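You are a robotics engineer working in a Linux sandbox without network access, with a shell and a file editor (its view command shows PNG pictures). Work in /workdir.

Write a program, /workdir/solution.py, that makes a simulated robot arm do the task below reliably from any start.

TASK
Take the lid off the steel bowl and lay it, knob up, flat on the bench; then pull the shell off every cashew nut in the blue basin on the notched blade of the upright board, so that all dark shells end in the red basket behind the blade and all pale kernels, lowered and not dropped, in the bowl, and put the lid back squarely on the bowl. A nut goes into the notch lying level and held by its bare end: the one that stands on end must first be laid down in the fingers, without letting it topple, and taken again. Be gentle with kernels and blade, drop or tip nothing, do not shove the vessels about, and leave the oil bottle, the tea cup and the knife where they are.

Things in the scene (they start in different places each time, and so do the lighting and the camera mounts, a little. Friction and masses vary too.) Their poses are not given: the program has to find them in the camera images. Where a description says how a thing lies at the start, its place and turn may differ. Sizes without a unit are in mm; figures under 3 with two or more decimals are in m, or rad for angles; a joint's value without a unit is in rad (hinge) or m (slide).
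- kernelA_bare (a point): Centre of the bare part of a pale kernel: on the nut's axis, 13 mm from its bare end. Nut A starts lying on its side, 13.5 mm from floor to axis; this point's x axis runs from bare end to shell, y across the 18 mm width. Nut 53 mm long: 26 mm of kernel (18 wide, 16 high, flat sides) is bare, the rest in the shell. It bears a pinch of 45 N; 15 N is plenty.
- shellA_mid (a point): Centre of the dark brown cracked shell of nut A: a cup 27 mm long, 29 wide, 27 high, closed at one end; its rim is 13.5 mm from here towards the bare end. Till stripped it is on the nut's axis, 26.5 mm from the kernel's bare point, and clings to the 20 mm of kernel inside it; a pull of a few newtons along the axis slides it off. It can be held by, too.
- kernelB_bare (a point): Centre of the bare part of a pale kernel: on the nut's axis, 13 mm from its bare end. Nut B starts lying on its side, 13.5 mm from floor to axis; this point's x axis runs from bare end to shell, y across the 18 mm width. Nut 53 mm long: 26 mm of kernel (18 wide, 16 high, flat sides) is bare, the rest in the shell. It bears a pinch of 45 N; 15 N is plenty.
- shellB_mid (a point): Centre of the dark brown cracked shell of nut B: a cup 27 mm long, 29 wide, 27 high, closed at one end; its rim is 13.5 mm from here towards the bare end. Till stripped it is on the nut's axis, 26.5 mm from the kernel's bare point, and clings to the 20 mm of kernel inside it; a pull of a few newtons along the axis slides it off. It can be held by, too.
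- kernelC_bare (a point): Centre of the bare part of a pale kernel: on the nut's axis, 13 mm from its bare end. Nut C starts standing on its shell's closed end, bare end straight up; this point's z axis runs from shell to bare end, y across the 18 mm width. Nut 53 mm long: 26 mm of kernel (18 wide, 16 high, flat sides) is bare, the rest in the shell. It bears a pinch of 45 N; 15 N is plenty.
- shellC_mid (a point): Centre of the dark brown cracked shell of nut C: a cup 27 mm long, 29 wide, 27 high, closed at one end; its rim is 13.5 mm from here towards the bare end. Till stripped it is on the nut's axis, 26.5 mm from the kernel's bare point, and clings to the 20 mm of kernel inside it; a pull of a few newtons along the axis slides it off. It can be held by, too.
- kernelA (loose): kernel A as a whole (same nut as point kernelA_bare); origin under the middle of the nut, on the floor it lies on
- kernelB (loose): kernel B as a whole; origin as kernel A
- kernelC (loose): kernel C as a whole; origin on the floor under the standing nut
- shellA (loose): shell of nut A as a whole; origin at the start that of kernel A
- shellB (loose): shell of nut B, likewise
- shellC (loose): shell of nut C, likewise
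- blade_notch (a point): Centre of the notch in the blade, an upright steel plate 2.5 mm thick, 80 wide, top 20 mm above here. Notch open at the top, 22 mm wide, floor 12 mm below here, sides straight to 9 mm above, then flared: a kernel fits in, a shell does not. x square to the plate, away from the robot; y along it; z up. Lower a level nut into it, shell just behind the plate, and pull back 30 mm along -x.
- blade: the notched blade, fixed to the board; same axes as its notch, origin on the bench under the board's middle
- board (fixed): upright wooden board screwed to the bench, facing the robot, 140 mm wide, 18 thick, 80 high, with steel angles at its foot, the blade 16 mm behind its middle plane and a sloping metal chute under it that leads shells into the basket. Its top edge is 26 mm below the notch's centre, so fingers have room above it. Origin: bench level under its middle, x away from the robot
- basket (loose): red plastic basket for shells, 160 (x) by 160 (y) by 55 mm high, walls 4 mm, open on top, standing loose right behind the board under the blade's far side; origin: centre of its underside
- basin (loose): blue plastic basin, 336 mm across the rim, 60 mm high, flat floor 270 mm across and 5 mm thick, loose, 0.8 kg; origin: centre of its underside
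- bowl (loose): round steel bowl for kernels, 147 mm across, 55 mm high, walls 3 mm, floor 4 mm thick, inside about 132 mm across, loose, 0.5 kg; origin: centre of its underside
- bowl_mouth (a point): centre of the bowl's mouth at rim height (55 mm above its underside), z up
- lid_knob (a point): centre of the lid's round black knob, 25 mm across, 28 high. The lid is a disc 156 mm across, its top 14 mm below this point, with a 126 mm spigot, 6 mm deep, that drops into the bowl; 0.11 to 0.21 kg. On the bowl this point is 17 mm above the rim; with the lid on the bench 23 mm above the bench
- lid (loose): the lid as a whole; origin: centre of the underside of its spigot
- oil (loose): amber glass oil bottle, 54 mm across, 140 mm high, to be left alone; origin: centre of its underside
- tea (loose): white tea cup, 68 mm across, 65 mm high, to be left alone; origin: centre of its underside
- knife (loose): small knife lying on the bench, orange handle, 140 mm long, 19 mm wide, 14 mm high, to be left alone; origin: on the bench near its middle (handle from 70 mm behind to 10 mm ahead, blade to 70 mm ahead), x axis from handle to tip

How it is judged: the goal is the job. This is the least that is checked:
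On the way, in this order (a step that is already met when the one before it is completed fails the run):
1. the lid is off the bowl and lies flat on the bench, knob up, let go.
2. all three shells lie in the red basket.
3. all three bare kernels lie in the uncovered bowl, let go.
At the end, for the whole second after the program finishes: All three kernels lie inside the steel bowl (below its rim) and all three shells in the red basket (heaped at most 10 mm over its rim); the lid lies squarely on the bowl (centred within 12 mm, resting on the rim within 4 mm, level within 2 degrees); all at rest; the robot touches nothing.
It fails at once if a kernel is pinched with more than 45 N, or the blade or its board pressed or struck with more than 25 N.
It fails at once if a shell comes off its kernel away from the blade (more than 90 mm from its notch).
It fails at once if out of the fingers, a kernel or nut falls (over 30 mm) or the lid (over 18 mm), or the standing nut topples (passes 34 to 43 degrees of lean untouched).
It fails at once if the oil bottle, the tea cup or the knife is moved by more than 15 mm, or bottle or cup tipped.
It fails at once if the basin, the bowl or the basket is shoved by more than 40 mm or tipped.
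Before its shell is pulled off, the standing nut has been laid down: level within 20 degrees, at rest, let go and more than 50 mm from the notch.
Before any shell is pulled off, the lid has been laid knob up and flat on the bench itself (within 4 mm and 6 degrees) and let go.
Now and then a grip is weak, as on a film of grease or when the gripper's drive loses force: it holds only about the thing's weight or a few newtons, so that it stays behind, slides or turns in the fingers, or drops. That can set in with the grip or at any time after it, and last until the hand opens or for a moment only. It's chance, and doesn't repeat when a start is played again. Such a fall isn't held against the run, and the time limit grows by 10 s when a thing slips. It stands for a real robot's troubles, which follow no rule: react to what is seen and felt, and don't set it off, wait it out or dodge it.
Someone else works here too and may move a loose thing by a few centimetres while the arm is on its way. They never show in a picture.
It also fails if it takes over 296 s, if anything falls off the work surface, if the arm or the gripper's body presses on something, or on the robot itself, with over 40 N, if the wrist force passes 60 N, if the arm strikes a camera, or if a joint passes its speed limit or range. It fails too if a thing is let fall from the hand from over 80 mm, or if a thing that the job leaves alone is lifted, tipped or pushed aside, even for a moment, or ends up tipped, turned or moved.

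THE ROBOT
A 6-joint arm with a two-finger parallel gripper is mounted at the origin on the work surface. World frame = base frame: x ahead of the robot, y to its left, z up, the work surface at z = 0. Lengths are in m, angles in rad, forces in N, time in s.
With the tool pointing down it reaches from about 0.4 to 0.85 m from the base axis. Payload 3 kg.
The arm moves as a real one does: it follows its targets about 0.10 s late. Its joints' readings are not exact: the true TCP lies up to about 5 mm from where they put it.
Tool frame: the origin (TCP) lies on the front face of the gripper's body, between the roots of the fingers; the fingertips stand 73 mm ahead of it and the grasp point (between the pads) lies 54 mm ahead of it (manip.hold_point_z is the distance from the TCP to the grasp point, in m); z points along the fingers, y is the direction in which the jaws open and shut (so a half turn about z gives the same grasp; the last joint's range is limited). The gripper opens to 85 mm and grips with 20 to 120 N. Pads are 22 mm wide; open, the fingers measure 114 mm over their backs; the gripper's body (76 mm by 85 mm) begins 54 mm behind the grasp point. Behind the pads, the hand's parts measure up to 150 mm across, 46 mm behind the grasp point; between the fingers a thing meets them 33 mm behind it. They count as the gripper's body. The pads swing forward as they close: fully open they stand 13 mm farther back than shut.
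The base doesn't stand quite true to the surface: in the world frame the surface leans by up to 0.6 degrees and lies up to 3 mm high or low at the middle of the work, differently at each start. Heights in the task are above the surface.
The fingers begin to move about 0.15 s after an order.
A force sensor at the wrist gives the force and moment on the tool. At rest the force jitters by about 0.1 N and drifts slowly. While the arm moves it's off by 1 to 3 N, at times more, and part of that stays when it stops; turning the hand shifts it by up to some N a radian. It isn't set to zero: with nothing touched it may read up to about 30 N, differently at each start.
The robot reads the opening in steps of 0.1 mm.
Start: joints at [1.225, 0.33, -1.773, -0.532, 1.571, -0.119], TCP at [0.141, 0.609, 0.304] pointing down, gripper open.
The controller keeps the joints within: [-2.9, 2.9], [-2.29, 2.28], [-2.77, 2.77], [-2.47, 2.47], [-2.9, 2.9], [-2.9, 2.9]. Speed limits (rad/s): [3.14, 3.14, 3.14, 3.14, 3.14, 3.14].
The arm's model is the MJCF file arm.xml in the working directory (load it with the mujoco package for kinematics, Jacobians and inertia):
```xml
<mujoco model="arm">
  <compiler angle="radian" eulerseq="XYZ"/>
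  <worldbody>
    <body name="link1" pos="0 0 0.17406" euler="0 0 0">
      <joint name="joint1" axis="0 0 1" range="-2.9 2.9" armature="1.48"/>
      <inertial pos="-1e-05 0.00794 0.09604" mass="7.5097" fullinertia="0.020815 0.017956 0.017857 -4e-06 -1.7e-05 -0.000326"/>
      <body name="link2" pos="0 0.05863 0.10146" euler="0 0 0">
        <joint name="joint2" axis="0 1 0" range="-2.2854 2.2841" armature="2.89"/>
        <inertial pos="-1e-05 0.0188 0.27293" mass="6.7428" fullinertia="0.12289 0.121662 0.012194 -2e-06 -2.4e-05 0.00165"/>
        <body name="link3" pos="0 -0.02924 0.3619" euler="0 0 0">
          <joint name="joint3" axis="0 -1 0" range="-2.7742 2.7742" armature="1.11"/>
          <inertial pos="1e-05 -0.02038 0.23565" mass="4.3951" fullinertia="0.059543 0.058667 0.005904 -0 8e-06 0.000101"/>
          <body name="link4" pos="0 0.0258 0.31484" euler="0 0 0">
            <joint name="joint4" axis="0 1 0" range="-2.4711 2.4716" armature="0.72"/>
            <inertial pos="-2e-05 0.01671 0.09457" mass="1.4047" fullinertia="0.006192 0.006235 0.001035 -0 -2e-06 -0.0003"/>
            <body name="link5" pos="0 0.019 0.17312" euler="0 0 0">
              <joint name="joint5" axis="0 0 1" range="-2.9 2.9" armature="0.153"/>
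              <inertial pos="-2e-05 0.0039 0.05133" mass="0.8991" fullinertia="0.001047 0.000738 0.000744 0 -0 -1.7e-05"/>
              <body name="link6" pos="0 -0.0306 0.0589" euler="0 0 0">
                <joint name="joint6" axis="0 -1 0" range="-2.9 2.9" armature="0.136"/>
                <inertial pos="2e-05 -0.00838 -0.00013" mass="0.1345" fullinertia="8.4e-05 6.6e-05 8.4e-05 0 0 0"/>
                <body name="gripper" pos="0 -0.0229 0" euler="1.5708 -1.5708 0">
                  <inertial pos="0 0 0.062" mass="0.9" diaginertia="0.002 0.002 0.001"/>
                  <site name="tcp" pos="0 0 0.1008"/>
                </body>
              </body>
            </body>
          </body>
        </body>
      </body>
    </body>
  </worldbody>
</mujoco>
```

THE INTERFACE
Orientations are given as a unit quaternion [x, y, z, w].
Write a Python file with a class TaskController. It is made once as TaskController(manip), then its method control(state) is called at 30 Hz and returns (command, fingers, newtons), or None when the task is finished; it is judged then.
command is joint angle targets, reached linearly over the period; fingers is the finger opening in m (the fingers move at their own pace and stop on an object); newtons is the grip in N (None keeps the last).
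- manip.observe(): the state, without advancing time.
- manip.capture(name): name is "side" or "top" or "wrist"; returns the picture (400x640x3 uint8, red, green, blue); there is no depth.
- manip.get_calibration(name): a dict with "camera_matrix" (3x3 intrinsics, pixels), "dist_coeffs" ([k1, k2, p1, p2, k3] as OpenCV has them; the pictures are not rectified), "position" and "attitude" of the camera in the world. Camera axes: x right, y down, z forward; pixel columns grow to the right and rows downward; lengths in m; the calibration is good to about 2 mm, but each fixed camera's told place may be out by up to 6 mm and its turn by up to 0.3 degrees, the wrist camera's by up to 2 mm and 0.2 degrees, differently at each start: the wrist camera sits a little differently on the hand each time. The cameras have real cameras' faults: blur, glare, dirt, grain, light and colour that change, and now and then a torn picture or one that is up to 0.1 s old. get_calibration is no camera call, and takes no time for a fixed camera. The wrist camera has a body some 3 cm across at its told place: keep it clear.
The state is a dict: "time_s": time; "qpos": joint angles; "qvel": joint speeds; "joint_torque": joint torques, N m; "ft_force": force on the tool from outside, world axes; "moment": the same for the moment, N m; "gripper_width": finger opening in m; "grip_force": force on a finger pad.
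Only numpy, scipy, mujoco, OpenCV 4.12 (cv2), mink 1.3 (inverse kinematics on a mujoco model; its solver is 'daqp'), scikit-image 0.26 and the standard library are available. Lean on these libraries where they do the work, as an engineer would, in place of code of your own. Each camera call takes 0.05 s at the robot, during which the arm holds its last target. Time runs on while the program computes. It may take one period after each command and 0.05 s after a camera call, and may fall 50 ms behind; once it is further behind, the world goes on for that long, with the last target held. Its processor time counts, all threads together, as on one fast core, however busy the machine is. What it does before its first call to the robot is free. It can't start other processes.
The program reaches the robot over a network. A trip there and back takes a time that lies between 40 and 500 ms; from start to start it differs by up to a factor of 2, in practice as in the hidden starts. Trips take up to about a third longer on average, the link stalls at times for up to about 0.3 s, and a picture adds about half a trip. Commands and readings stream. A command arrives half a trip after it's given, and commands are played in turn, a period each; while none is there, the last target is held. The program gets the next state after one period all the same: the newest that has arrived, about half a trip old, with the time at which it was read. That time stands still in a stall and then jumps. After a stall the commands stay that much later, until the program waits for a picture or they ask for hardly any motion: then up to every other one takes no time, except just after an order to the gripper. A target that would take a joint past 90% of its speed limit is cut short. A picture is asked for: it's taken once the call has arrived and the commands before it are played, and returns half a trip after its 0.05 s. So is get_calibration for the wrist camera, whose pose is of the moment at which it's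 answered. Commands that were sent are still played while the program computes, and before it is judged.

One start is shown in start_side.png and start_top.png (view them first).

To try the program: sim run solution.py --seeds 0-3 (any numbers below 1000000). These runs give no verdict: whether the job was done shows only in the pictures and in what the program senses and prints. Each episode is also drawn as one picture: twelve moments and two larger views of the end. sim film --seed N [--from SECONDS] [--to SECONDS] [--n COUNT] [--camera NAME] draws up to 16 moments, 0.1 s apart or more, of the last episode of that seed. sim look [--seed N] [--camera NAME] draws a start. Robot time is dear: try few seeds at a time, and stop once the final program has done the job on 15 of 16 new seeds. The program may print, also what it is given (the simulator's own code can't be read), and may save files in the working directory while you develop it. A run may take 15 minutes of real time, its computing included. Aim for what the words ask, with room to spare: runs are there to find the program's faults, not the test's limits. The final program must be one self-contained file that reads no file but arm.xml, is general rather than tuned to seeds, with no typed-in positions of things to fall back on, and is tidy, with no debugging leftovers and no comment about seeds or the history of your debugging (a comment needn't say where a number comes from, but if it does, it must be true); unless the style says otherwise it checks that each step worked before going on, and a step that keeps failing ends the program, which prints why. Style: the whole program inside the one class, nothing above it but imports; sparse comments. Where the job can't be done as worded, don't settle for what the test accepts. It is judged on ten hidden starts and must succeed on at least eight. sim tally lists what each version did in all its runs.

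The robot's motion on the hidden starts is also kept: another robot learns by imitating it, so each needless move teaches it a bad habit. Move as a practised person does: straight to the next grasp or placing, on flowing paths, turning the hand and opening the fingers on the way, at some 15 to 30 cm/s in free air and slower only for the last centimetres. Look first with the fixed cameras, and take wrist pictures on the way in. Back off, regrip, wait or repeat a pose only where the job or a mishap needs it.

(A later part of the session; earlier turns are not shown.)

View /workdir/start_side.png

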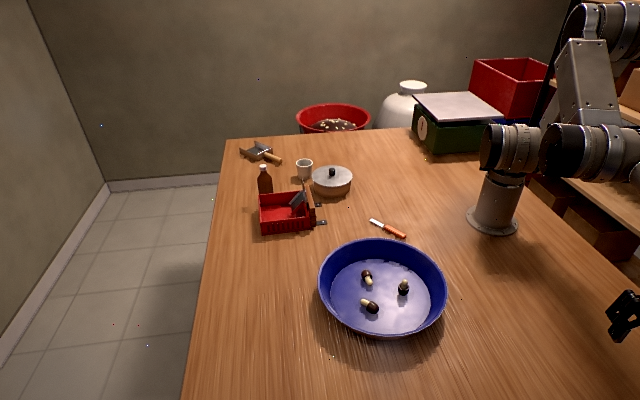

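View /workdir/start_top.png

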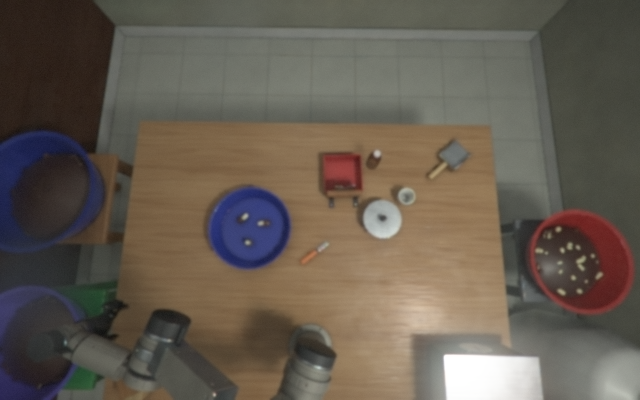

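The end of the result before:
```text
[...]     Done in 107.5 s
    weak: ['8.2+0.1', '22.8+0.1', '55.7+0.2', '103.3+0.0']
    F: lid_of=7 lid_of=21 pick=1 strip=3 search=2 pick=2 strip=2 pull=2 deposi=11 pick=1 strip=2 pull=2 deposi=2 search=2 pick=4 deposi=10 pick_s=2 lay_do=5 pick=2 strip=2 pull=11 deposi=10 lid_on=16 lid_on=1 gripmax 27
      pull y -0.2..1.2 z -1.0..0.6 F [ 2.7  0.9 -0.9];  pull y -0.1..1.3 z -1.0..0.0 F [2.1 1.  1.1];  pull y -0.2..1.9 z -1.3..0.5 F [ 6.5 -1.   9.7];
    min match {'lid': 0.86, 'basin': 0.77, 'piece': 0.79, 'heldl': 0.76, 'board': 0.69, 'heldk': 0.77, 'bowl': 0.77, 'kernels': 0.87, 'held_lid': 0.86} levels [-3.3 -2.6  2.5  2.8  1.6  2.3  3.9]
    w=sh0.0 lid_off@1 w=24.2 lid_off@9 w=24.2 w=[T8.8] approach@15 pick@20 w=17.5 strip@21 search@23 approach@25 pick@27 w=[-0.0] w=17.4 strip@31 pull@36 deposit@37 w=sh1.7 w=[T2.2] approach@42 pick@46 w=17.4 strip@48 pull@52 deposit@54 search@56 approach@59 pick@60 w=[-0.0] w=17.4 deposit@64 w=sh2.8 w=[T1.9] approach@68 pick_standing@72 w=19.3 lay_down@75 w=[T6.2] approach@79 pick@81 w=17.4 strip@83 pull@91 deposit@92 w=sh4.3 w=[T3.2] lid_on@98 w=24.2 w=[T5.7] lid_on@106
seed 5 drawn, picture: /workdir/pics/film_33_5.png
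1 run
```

```bash
cd /workdir && python dev/off.py; wc solution.py; cat solution.py | head -c 29000
```

```bash
cd /workdir && cat solution.py | tail -c +29001 | head -c 29000
```

```bash
cd /workdir && cat solution.py | tail -c +58001; cat dev/ed.py dev/dbg.py dev/mk.py; sim tally
```

```text
 1135  7400 62065 solution.py
import cv2
import mink
import mujoco
import numpy as np
from scipy import ndimage
from scipy.spatial.transform import Rotation


class TaskController:
    """Shells three cashew nuts.

    A hand pose is (x, y, z, yaw, pitch) of the shut fingertips; positive pitch raises the camera side.
    A thing's pose is (x, y, z, yaw, pitch, roll). A nut's origin is the centre of its shell's rim,
    with x towards the shell.
    """

    DT = 1 / 30
    TIP = 0.073
    FAST, BRISK, NEAR, SLOW, FEEL, CREEP = 0.27, 0.16, 0.08, 0.035, 0.019, 0.008
    NOTCH_Z, RIM_Z, BASIN_FLOOR, VESSEL_FLOOR = 0.106, 0.055, 0.005, 0.004
    LID_ON_BOWL, LID_ON_BENCH = 0.058, 0.009
    RISE = {"lying": 0.0135, "standing": 0.027, "kernel": 0.008}
    BARE_GRIP = 0.020
    GRIP_N, OPEN = 20.0, 0.042
    DEAD_BAND, SERVO_TIME = 0.0052, 0.14
    STAND_TILT, TURN = np.radians(42), 2.87
    SLOTS = ((0.02, 0.008), (-0.005, -0.014), (-0.029, 0.007))

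    class Mishap(Exception):
        pass

    def __init__(self, manip):
        cv2.setNumThreads(1)
        self.model = mujoco.MjModel.from_xml_path("arm.xml")
        self.data = mujoco.MjData(self.model)
        self.config = mink.Configuration(self.model)
        self.task = mink.FrameTask("tcp", "site", position_cost=1.0, orientation_cost=0.3)
        self.shapes = self.make_shapes()
        self.manip = manip
        self.state = manip.observe()
        self.q = np.array(self.state["qpos"])
        tip, axes = self.forward(self.q)
        self.pose = np.r_[tip, np.arctan2(axes[1, 0], axes[0, 0]), 0.0]
        self.cameras = {}
        for name in ("top", "side", "wrist"):
            c = manip.get_calibration(name)
            self.cameras[name] = dict(K=np.array(c["camera_matrix"]), D=np.array(c["dist_coeffs"]),
                                      p=np.array(c["position"]), R=Rotation.from_quat(c["attitude"]).as_matrix())
        wrist = self.cameras["wrist"]
        wrist.update(p=axes.T @ (wrist["p"] - tip), R=axes.T @ wrist["R"])
        self.rest, self.sense, self.lead = self.q.copy(), np.zeros(6), np.zeros(6)
        self.opening, self.held_width, self.stale = 0.085, None, 0
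        self.weak_at = self.gripped_at = self.looked_at = 0.0
        self.levels, self.nuts, self.kernels, self.failed_grasps = [], [], [], []
        self.job = self.run()

    def control(self, state):
        self.stale = self.stale + 1 if state["time_s"] == self.state["time_s"] else 0
        self.state = state
        if state["grip_force"] < self.GRIP_N / 2:
            self.weak_at = state["time_s"]
        moved = abs(state["qpos"] - self.rest) > 3e-4
        self.sense[moved] = np.sign(state["qpos"] - self.rest)[moved]
        self.rest[moved] = np.asarray(state["qpos"])[moved]
        try:
            next(self.job)
        except StopIteration:
            return None
        except (RuntimeError, self.Mishap) as reason:
            print(f"Stopped at {state['time_s']:.1f} s: {reason}")
            return None
        return self.q + self.lead, self.opening, self.GRIP_N

    # ---- the job ----

    def run(self):
        yield from self.look_round()
        yield from self.persist("taking the lid off", 5, self.lid_off)
        for count in range(3):
            self.nuts.sort(key=lambda nut: (nut[0] == "standing", self.apart(nut[1], self.board)))
            self.piece, self.lost = self.nuts.pop(0), False
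            yield from self.persist(f"shelling nut {count + 1}", 9, self.shell_nut, count)
        yield from self.persist("putting the lid back", 7, self.lid_on)
        print(f"Done in {self.state['time_s']:.1f} s")

    def persist(self, what, tries, step, *arguments):
        """Repeats a step until it returns True."""
        reason = "it had to be taken again too often"
        for _ in range(tries):
            try:
                if (yield from step(*arguments)):
                    return
            except self.Mishap as mishap:
                reason = mishap
                print(f"At {self.state['time_s']:.1f} s, {what}: {mishap}")
        raise RuntimeError(f"{what} keeps failing: {reason}")

    def look_round(self):
        # The finger pads show how the wrist camera really sits on the hand.
        for _ in range(3):
            yield from self.look(settle=0)
            on_hand = dict(self.view, **self.cameras["wrist"], clear=np.ones_like(self.view["clear"]))
            shift, match = self.fit(on_hand, "pads", np.zeros(6), (0.002, 0.002, 0.002, 0, 0, 0), (8, 5, 3, 2))
            if match > 0.6:
                self.cameras["wrist"]["p"] -= shift[:3]
                break
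        found = yield from self.see(self.survey, camera="top", settle=0)
        if found is None:
            raise RuntimeError("the top camera does not show the basin, the basket and the lid")
        self.basin, self.basket, self.board, self.lid, self.bottle = found
        self.bowl, self.covered, self.board_known = self.lid.copy(), None, False
        self.overview = self.view
        self.nuts = yield from self.see(self.find_nuts, camera="side", settle=0)
        if self.nuts is None:
            raise RuntimeError("the side camera does not show three nuts")

    # ---- the lid ----

    def sight_lid(self, yaw):
        for height in (0.085, 0.17):
            hover = np.r_[self.lid[:2], self.lid[2] + height, yaw, 0]
            yield from self.glide(*self.route(hover, 0.08), opening=0.055)
            lid = yield from self.see(self.find_lid, self.lid)
            if lid is not None:
                self.lid = lid
                return
        raise self.Mishap("the lid is not in sight, knob up")

    def take_lid(self):
        up = self.turn(self.lid)[:, 2]
        yaw, pitch = self.pose[3], 0.0
        if up[2] < np.cos(0.1):
            yaw = self.outward(self.lid) + self.wrap(np.arctan2(up[1], up[0]) - self.outward(self.lid), np.pi)
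            pitch = -np.arcsin(up @ self.heading(yaw))
        grasp = np.r_[self.lid[:3] + 0.006 * up, yaw, pitch]
        if (yield from self.glide((grasp + np.r_[0.042 * up, 0, 0], self.BRISK), (grasp, self.NEAR), guard=8, blend=0.4)):
            raise self.Mishap("the fingers met something above the lid")
        yield from self.grip(0.024)

    def carry_lid(self, *legs, **how):
        try:
            return (yield from self.glide(*legs, **how))
        finally:
            self.lid = np.r_[self.pose[:2], np.clip(self.pose[2] - 0.04, 0.01, 0.05), 0, 0, 0]

    def lid_off(self):
        yield from self.sight_lid(self.outward(self.lid))
        level = self.turn(self.lid)[2, 2] > np.cos(0.04)
        if self.covered is None or level and abs(self.lid[2] - self.covered[2]) < 0.002:
            self.covered = self.lid.copy()
            self.levels.append((*self.lid[:2], self.lid[2] - self.LID_ON_BOWL))
            self.bowl = np.r_[self.lid[:2], self.lid[2] - self.LID_ON_BOWL + self.RIM_Z, 0, 0, 0]
            self.spot = self.free_spot(self.overview)
        elif (level and self.apart(self.lid, self.bowl) > 0.16
              and self.lid[2] < self.level(self.lid) + self.LID_ON_BENCH + 0.005):
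            return True
        yield from self.take_lid()
        height = self.bowl[2] + 0.036
        lifted = self.above(self.pose, max(0.015, height + 0.003 - self.pose[2]))
        down = np.r_[self.spot, self.level(self.spot) + self.LID_ON_BENCH + 0.006, self.pose[3], 0]
        touched = yield from self.carry_lid(
            (lifted, self.NEAR * 1.3), (np.r_[down[:2], height, down[3:]], self.FAST * 0.8),
            (self.above(down, 0.019), self.BRISK), (self.above(down, 0.0035), self.FEEL),
            (self.above(down, -0.007), self.CREEP), guard=4)
        self.lid = np.r_[self.spot, down[2] - 0.006, 0, 0, 0]
        settled = touched and self.pose[2] < down[2] + 0.0055
        if settled:
            self.levels.append((*self.spot, self.level(self.spot) + self.pose[2] - 0.001 - down[2]))
        yield from self.release(self.OPEN)
        return settled

    def lid_on(self):
        # The lid comes in sideways, so that the wrist camera sees the bowl beside it.
        across = np.arctan2(*(self.bowl[:2] - self.spot)[::-1]) + np.pi / 2
        yaw = self.outward(self.bowl) + self.wrap(across - self.outward(self.bowl), np.pi)
        yield from self.sight_lid(yaw)
        if self.lid_is_on():
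            return True
        yield from self.take_lid()
        height = self.bowl[2] + 0.033
        side = self.heading(yaw + np.pi / 2)[:2]
        side *= np.sign(side @ (self.spot - self.bowl[:2]))
        yield from self.carry_lid((self.above(self.pose, max(0.015, height - self.pose[2])), self.BRISK),
                                  (np.r_[self.bowl[:2] + 0.06 * side, height, yaw, 0], self.FAST * 0.8))
        found = yield from self.see(self.find_held_lid)
        if found is None:
            print("The bowl is hidden behind the lid; going by where it was last seen")
        lid, self.bowl = found or (self.held_pose(self.view, (0, 0, -0.006)), self.bowl)
        down = np.r_[self.bowl[:3] + self.view["tip"] - lid[:3] + (0, 0, self.LID_ON_BOWL - self.RIM_Z), yaw, 0]
        yield from self.carry_lid((self.above(down, 0.021), self.BRISK * 0.8), (self.above(down, 0.004), self.FEEL),
                                  (self.above(down, -0.004), self.CREEP), guard=5, blend=0.4)
        self.lid = np.r_[self.bowl[:2], self.covered[2:]]
        yield from self.release(0.055)
        return False

    def lid_is_on(self):
        return (self.apart(self.lid, self.bowl) < 0.007 and abs(self.lid[2] - self.covered[2]) < 0.0025
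                and np.linalg.norm(self.lid[4:] - self.covered[4:]) < 0.04)

    # ---- the nuts ----

    def shell_nut(self, count):
        if self.lost and (yield from self.search(count)):
            return True
        self.lost = False
        try:
            return (yield from self.handle_piece(count))
        except self.Mishap:
            self.lost = self.lost or self.apart(self.pose, self.piece[1]) > 0.06
            raise

    def handle_piece(self, count):
        """Takes the nut or kernel as far as one grip allows. True once the kernel is in the bowl."""
        yield from self.approach()
        name, pose = self.piece
        if name == "standing":
            if (yield from self.pick_standing(pose)):
                return (yield from self.lay_down(np.pi / 2 - self.STAND_TILT))
            return (yield from self.lay_down(0.0, "standing"))
        if not (yield from self.pick(name, pose)):
            return (yield from self.lay_down(self.pose[4], name))
        if name == "lying" and not (yield from self.strip()):
            return (yield from self.lay_down(0.0, drag=True))
        return (yield from self.deposit(count))

    def hover_pose(self, name, pose):
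        if name == "standing":
            yaw = self.outward(pose)
            return np.r_[pose[:3] - 0.05 * self.heading(yaw) + (0, 0, 0.055), yaw, 0]
        yaw = self.hand_yaw(pose, pose[3])
        if name == "kernel":
            yaw = self.outward(pose) + self.wrap(pose[3] - self.outward(pose), np.pi)
        hover = np.r_[pose[:3] - self.BARE_GRIP * self.heading(yaw) + (0, 0, 0.065), yaw, 0]
        while self.clearance(hover, self.OPEN) < 0.008:
            hover[2] += 0.02
        return hover

    def approach(self):
        name, pose = self.piece
        yield from self.glide(*self.route(self.hover_pose(name, pose), 0.08), opening=self.OPEN)
        names = ("kernel",) if name == "kernel" else ("lying", "standing")
        for _ in range(2):
            yield from self.look()
            basin = self.find_basin(self.view) if self.apart(pose, self.basin) < 0.15 else None
            if basin is not None:
                self.basin = basin
                self.levels.append((*basin[:2], basin[2] - self.BASIN_FLOOR))
            found = self.find_piece(self.view, pose, names)
            if found:
                self.piece = found
                return
        self.lost = True
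        raise self.Mishap("nothing lies where it was seen")

    def search(self, count):
        """Looks from above for what was lost, nearest places first. True if it fell into the bowl as a kernel."""
        stripped = self.piece[0] == "kernel"
        at_blade = self.apart(self.pose, self.board) < 0.07 and self.pose[2] < self.board[2] + 0.03
        names = ("kernel",) if stripped else ("lying", "standing") + ("kernel",) * int(at_blade)
        here = self.basket if at_blade and not stripped else np.r_[self.pose[:2], 0]
        front = self.place((-0.12, 0, 0), self.board)
        places = [self.basket, self.basin, self.bowl, front, (front + self.basin[:3]) / 2, (front + self.bowl[:3]) / 2]
        places = sorted((p for p in places if self.apart(p, here) > 0.03), key=lambda p: self.apart(p, here))
        for place in [here] + places:
            yaw = self.outward(place)
            high = np.r_[place[:2] - 0.03 * self.heading(yaw)[:2], 0.19, yaw, 0]
            yield from self.glide(*self.route(high, 0.08), opening=0.085)
            yield from self.look()
            found = self.find_piece(self.view, place, names, 0.14, 8)
            if found:
                self.piece = found
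                return False
            if stripped and self.apart(place, self.bowl) < 0.12:
                kernels = self.find_kernels(self.view)
                if len(kernels) > count:
                    self.kernels = kernels
                    return True
        raise RuntimeError("what was lost is nowhere in sight")

    def grasps(self, name, pose):
        """Ways to take a lying nut or kernel as (hand pose, width, plain), the plainest first."""
        if name == "lying":
            holds = [(-self.BARE_GRIP, 0, 0.0175), (0.011, 0, 0.028), (0, 1, 0.052)]
        else:
            holds = [(-self.BARE_GRIP, 0, 0.0175), (0.014, 0, 0.0175), (-0.003, 0, 0.0175), (-0.003, 1, 0.045)]
        options = []
        for along, endwise, width in holds:
            point = pose[:3] + along * self.heading(pose[3])
            for quarters in range(endwise - 6, 7, 2):
                wanted = self.wrap(pose[3]) + quarters * np.pi / 2
                yaw = self.outward(point) + np.clip(wanted - self.outward(point), -self.TURN, self.TURN)
                by_end = along > 0 and name == "kernel" if quarters % 4 else along < -0.01
                for pitch in (0, -0.3, 0.3, -0.6, 0.6) if abs(yaw - wanted) < 0.4 else ():
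                    z = max(self.RISE[name] - 0.007, 0.0035 + 0.011 * abs(np.sin(pitch))) + pose[2] - self.RISE[name]
                    grasp, plain = np.r_[point[:2], z, yaw, pitch], by_end and not pitch
                    tried = sum(np.linalg.norm((grasp - old) * (1, 1, 0, 0.02, 0.05)) < 0.01 for old in self.failed_grasps)
                    cost = (2 * (not plain) + 2 * endwise + 3 * abs(pitch) + 3 * abs(yaw - wanted)
                            + 0.3 * abs(yaw - self.pose[3]) + 3 * max(0, tried - (self.apart(point, self.basin) < 0.1)))
                    options.append((cost, grasp, width, plain))
        return [option[1:] for option in sorted(options, key=lambda option: option[0])]

    def pick(self, name, pose):
        """Takes a lying nut or kernel. True if it is held level and square by its bare end."""
        options = self.grasps(name, pose)
        fitting = ((grasp, width, plain, width + play)
                   for margin, play in ((0.006, self.OPEN - 0.0175), (0.005, 0.012), (0.001, 0.01), (-0.003, 0.008))
                   for grasp, width, plain in options
                   if self.clearance(grasp, width + play) > margin and self.reachable(grasp))
        choice = next(fitting, None)
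        if choice is None:
            raise RuntimeError("it lies where the hand cannot get at it")
        grasp, width, plain, self.opening = choice
        self.twist = 0.0 if plain else self.wrap(pose[3] - grasp[3])
        self.offset = (pose[:3] - grasp[:3]) @ self.turn(np.r_[0, 0, 0, grasp[3], 0, 0])
        if plain:
            self.offset[:2] = self.BARE_GRIP, 0
        back = np.r_[-self.hand_axes(grasp)[:, 2], 0, 0]
        straight = plain and self.apart(grasp, self.pose) < 0.025 and abs(grasp[3] - self.pose[3]) < 0.4
        lined_up = grasp + back * (0.04 if straight else (self.pose[2] - grasp[2]) / back[2])
        self.failed_grasps.append(grasp)
        yield from self.reach_in(lined_up, grasp, self.BRISK if straight else self.FAST)
        yield from self.grip(width)
        self.failed_grasps.clear()
        if grasp[4]:
            yield from self.glide((grasp + 0.03 * back, self.NEAR), blend=0.3)
        return plain and self.state["gripper_width"] < 0.0188

    def reach_in(self, lined_up, grasp, speed):
        """Goes in along the fingers, and feels its way where shells or other things may lie beside the nut."""
        back = np.r_[-self.hand_axes(grasp)[:, 2], 0, 0]
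        if self.apart(grasp, self.basin) < 0.105:
            legs = (grasp + 0.02 * back, self.BRISK * 0.8), (grasp, self.NEAR * 0.8)
        else:
            legs = (grasp + 0.032 * back, self.NEAR), (grasp, self.FEEL * 0.7)
        if (yield from self.glide((lined_up, speed), *legs, guard=5, blend=0.4)):
            yield from self.glide((lined_up, self.NEAR), blend=0.3)
            raise self.Mishap("the fingers met something on the way in")

    def standing_grasp(self, pose):
        """A leaning grasp on two flat sides, across the kernel's width if possible; else an upright one."""
        leaning, upright = [], []
        for eighth in range(8):
            turn = self.wrap(pose[3] + eighth * np.pi / 4 - self.outward(pose))
            grasp = np.r_[pose[:2], pose[2] + 0.012, self.outward(pose) + turn, 0]
            upright.append((3 * (eighth % 2) + abs(turn), grasp))
            if eighth % 2 == 0 and self.apart(pose, self.basin) < 0.11:
                leaning.append((eighth % 4 + abs(turn), grasp - (0, 0, 0, 0, self.STAND_TILT)))
        for options, opening, margin in ((leaning, self.OPEN, 0.008), (leaning, self.OPEN, 0.001),
                                         (upright, 0.034, 0.001), (upright, 0.03, -0.005)):
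            for _, grasp in sorted(options, key=lambda option: option[0]):
                start = grasp - np.r_[0.045 * self.hand_axes(grasp)[:, 2], 0, 0]
                if (min(self.clearance(p, opening, self.nuts) for p in (grasp, start)) > margin
                        and self.reachable(grasp) and self.reachable(start)):
                    return grasp, start, opening
        raise RuntimeError("the standing nut is out of reach")

    def pick_standing(self, pose):
        """True if the nut is held by a leaning hand, which can lay it down."""
        grasp, start, self.opening = self.standing_grasp(pose)
        yield from self.glide((start, self.FAST))
        found = yield from self.see(self.find_piece, pose, ("standing",))
        if found is None:
            raise self.Mishap("the standing nut is out of sight")
        way_in = start - grasp
        grasp[:2] = found[1][:2]
        yield from self.reach_in(grasp + 0.7 * way_in, grasp, self.NEAR)
        yield from self.grip(0.0175)
        self.offset, self.twist = np.array([0.012, 0, 0] if grasp[4] else [0, 0, -0.012]), 0.0
        return bool(grasp[4])

    def lay_down(self, pitch, name="lying", drag=False):
        """Puts the held nut down in the basin, to be taken again. With drag it may be hanging from the fingers."""
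        floor = self.floor(self.basin)
        opening = max(self.OPEN, self.state["gripper_width"] + 0.014)
        pitch += 0.5 * drag
        inside = self.apart(self.pose, self.basin) < 0.135
        points = [self.basin[:2] + 0.05 * self.heading(a)[:2] for a in np.arange(6) * np.pi / 3]
        points += [self.basin[:2]] + [self.pose[:2]] * int(self.apart(self.pose, self.basin) < 0.09)
        turns = (-2.1, -1.6, 1.6, 2.1) + (-0.8, 0, 0.8) * int(pitch <= 0.3)
        options = []
        for point in points:
            for turn in (turn for turn in turns if abs(self.wrap(turn + self.twist)) < 2.5):
                yaw = self.outward(point) + turn
                down = np.r_[point, floor + self.RISE[name] - self.offset[2] * (not drag), yaw, pitch]
                centre = self.place(self.offset, np.r_[down[:4], 0, 0])
                nut = np.r_[centre[:2], floor + self.RISE[name], yaw + self.twist, np.pi / 2 * (name == "standing"), 0]
                room = min([self.clearance(down, opening, self.nuts), 0.012, 0.092 - self.apart(nut, self.basin)]
                           + [self.apart(nut, other) - 0.065 for _, other in self.nuts])
                options.append((0.1 * abs(yaw - self.pose[3]) + self.apart(down, self.pose) - 100 * room, down, nut))
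        down, nut = next((option[1:] for option in sorted(options, key=lambda option: option[0])
                          if self.reachable(option[1])), (None, None))
        if down is None:
            raise RuntimeError("there is no place to lay the nut down")
        # Coming down backwards levels a nut that has swung down in the fingers.
        sweep = np.r_[0.6 * self.heading(nut[3])[:2] * (pitch > 0.3), 1, 0, 0]
        if inside and (not self.nuts or self.apart(down, self.pose) < 0.03):
            legs = [(self.above(self.pose, 0.02), self.NEAR), (down + (0.036 if pitch else 0.02) * sweep, self.FAST)]
        else:
            legs = self.route(self.above(down + 0.04 * sweep, 0.065), 0.12) + [(down + 0.04 * sweep, self.BRISK)]
        if drag or pitch > 0.3 and self.weak_at > self.gripped_at:
            legs += [(down + 0.006 * sweep, self.SLOW)]
        elif name == "standing":
            legs += [(down + 0.015 * sweep, self.NEAR * 0.8), (down + 0.004 * sweep, self.FEEL)]
        else:
            legs += [(down + 0.007 * sweep, self.NEAR * 0.8)]
        yield from self.glide(*legs, (self.above(down, -0.002), self.CREEP * 1.4), guard=2.5)
        yield from self.release(opening)
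        self.piece = (name, nut)
        return False

    def at_board(self, ahead, left, up):
        return np.r_[self.place((ahead, left, up), self.board), self.board[3], 0]

    def strip(self):
        """Pulls the shell off on the blade. False if the nut is not held well enough for that."""
        if not self.board_known:
            self.board[2] = self.NOTCH_Z + self.level(self.board)
        start = self.above(self.pose, max(0.02, 0.085 - self.pose[2]))
        hover, beside = self.at_board(-0.04, 0, 0.045), self.at_board(-0.065, 0.12, 0.045)
        beside[3] += (start[3] - hover[3]) * 0.1 / (self.apart(beside, start) + 0.1)
        if self.apart(start, self.basin) < 0.15:
            legs = [(start, self.BRISK * 1.3), (beside, self.FAST), (hover, self.FAST)]
        else:
            legs = self.route(hover, 0.16)
        yield from self.glide((self.above(self.pose, 0.012), self.NEAR), *legs)
        for _ in range(3):
            nut = yield from self.see(self.find_held, "lying")
            if nut is None or self.state["grip_force"] < self.GRIP_N / 2:
                return False
            ahead, left, up = (nut[:3] - self.view["tip"]) @ self.view["axes"] * (1, -1, -1)
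            if not 0.0165 < ahead < 0.026 or abs(self.wrap(nut[3] - self.pose[3])) > 0.12 or abs(nut[4]) > 0.2:
                return False
            board = self.find_board(self.without(self.view, "lying", nut))
            if board is None:
                continue
            self.board, self.board_known = board, True
            # The plate goes midway between the pads and the shell's rim.
            x, y, z = -(ahead + 0.011) / 2, -0.5 * left, 0.0005 - min(up, self.offset[2])
            blocked = yield from self.glide((self.at_board(x, y, z + 0.043), self.NEAR * 1.3), (self.at_board(x, y, z + 0.034), self.NEAR),
                                            (self.at_board(x, y, z), self.SLOW * 0.95), guard=5, blend=0.35)
            if not blocked and self.weak_at < self.looked_at:
                yield from self.pull(self.at_board(-ahead - 0.03, y, z))
                if (yield from self.see(self.find_held, "kernel")) is None:
                    yield from self.pull(self.at_board(-ahead - 0.046, y, z))
                    yield from self.look()
                if not self.shell_is_on(self.view):
                    self.piece = ("kernel", self.piece[1])
                    return True
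            yield from self.glide((self.above(self.pose, hover[2] - self.pose[2]), self.NEAR), (hover, self.NEAR), blend=0.35)
        return False

    def pull(self, goal):
        # A joint that reverses would first stand still for its friction's dead band, so it gets a push.
        travel = self.inverse(goal, self.q, 4) - self.q
        lead = self.DEAD_BAND * (np.sign(travel) - self.sense) * np.clip(abs(travel) / 0.005, 0, 1)
        if (yield from self.glide((goal, self.SLOW), guard=14, blend=0.25, lead=lead)):
            print("The pull met too much resistance")

    def free_slot(self, yaw):
        """A hand pose that lays a kernel beside those in the bowl, and whether the fingers have room there."""
        lying = np.vstack([self.place([(x, 0, 0) for x in (-0.018, -0.008, 0.002, 0.012)], pose)
                           for pose in self.kernels + [np.ones(6)]])
        slots = [(0, *slot) for slot in self.SLOTS]
        slots += [(turn, ahead, left) for turn in (0, -0.7, 0.7, -1.4, 1.4, -2.1, 2.1)
                  for ahead in (0.015, 0, -0.015) for left in (0, -0.014, 0.014)]
        options = []
        for turn, ahead, left in slots:
            frame = self.turn(np.r_[0, 0, 0, yaw + turn, 0, 0])
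            tip = self.bowl[:3] + frame @ (ahead, left, self.VESSEL_FLOOR - self.RIM_Z + 0.002)
            near = ((lying - tip) @ frame)[:, :2]
            fingers, kernel = (np.linalg.norm(np.maximum(abs(near - (centre, 0)) - half, 0), axis=1).min() - 0.009
                               for centre, half in ((0, (0.011, 0.025)), (0.017, (0.023, 0.009))))
            options.append((min(fingers, kernel + 0.003, 0), np.r_[tip, yaw + turn, 0], fingers > 0))
        return max(options, key=lambda option: option[0])[1:]

    def deposit(self, count):
        yaw = self.outward(self.bowl)
        frame = self.turn(np.r_[0, 0, 0, yaw, 0, 0])
        hover = np.r_[self.bowl[:3] + frame @ (self.SLOTS[count][0] - 0.012, self.SLOTS[count][1], 0.055), yaw, 0]
        if self.apart(self.pose, self.board) < 0.08 and self.pose[2] > 0.08:
            yield from self.glide((self.at_board(-0.078, -0.035, 0.02), self.BRISK), (hover, self.FAST))
        else:
            yield from self.glide(*self.route(hover, 0.1))
        yield from self.count_shells(count + 1)
        for _ in range(4):
            yield from self.look(settle=0)
            beside = self.without(self.view, "kernel", self.held_pose(self.view, self.offset))
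            bowl = self.find_bowl(beside)
            if bowl is not None:
                break
        else:
            raise RuntimeError("the bowl is not in sight")
        self.kernels = [pose + bowl - self.bowl for pose in self.kernels]
        self.bowl = bowl
        self.kernels = max(self.find_kernels(beside), self.kernels, key=len)
        down, roomy = self.free_slot(yaw)
        held = self.find_held(self.view, "kernel")
        level = held is not None and abs(held[4]) < 0.2
        if level:
            down[:3] -= ((held[:3] - self.view["tip"]) @ self.view["axes"][:, 0] - self.BARE_GRIP) * self.heading(down[3])
        feel = 0.042 if not level else 0.006 if roomy and self.weak_at < self.gripped_at else 0.02
        yield from self.glide((self.above(down, 0.075), self.BRISK), (self.above(down, feel + 0.014), self.BRISK),
                              (self.above(down, feel), self.NEAR * 0.8), (down, self.FEEL * 0.75), guard=2.5, blend=0.4)
        yield from self.release(0.025)
        self.kernels.append(np.r_[down[:3] + self.BARE_GRIP * self.heading(down[3]), down[3], 0, 0])
        return True

    def count_shells(self, wanted):
        for _ in range(2):
            yield from self.look("top", 0.05)
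            self.basket, shells = self.find_basket(self.view) or (self.basket, 0)
            if shells > wanted - 0.75:
                return
        print(f"The top camera makes out fewer than {wanted} shells in the basket")

    # ---- finding things ----

    def level(self, point):
        """The bench's height near a point, as the arm's joint readings have it."""
        known = np.array(self.levels + [(9, 9, 0)])
        weights = 1 / (np.sum((known[:, :2] - point[:2]) ** 2, 1) + 0.08 ** 2) ** 2
        return weights @ known[:, 2] / weights.sum()

    @staticmethod
    def apart(a, b):
        return np.linalg.norm(a[:2] - b[:2])

    def floor(self, point):
        """Height of whatever a nut at this point lies on."""
        in_basket = np.all(abs((point[:3] - self.basket[:3]) @ self.turn(self.basket))[:2] < 0.08)
        if self.apart(point, self.basin) < 0.15:
            return self.level(point) + self.BASIN_FLOOR
        if self.apart(point, self.bowl)
```

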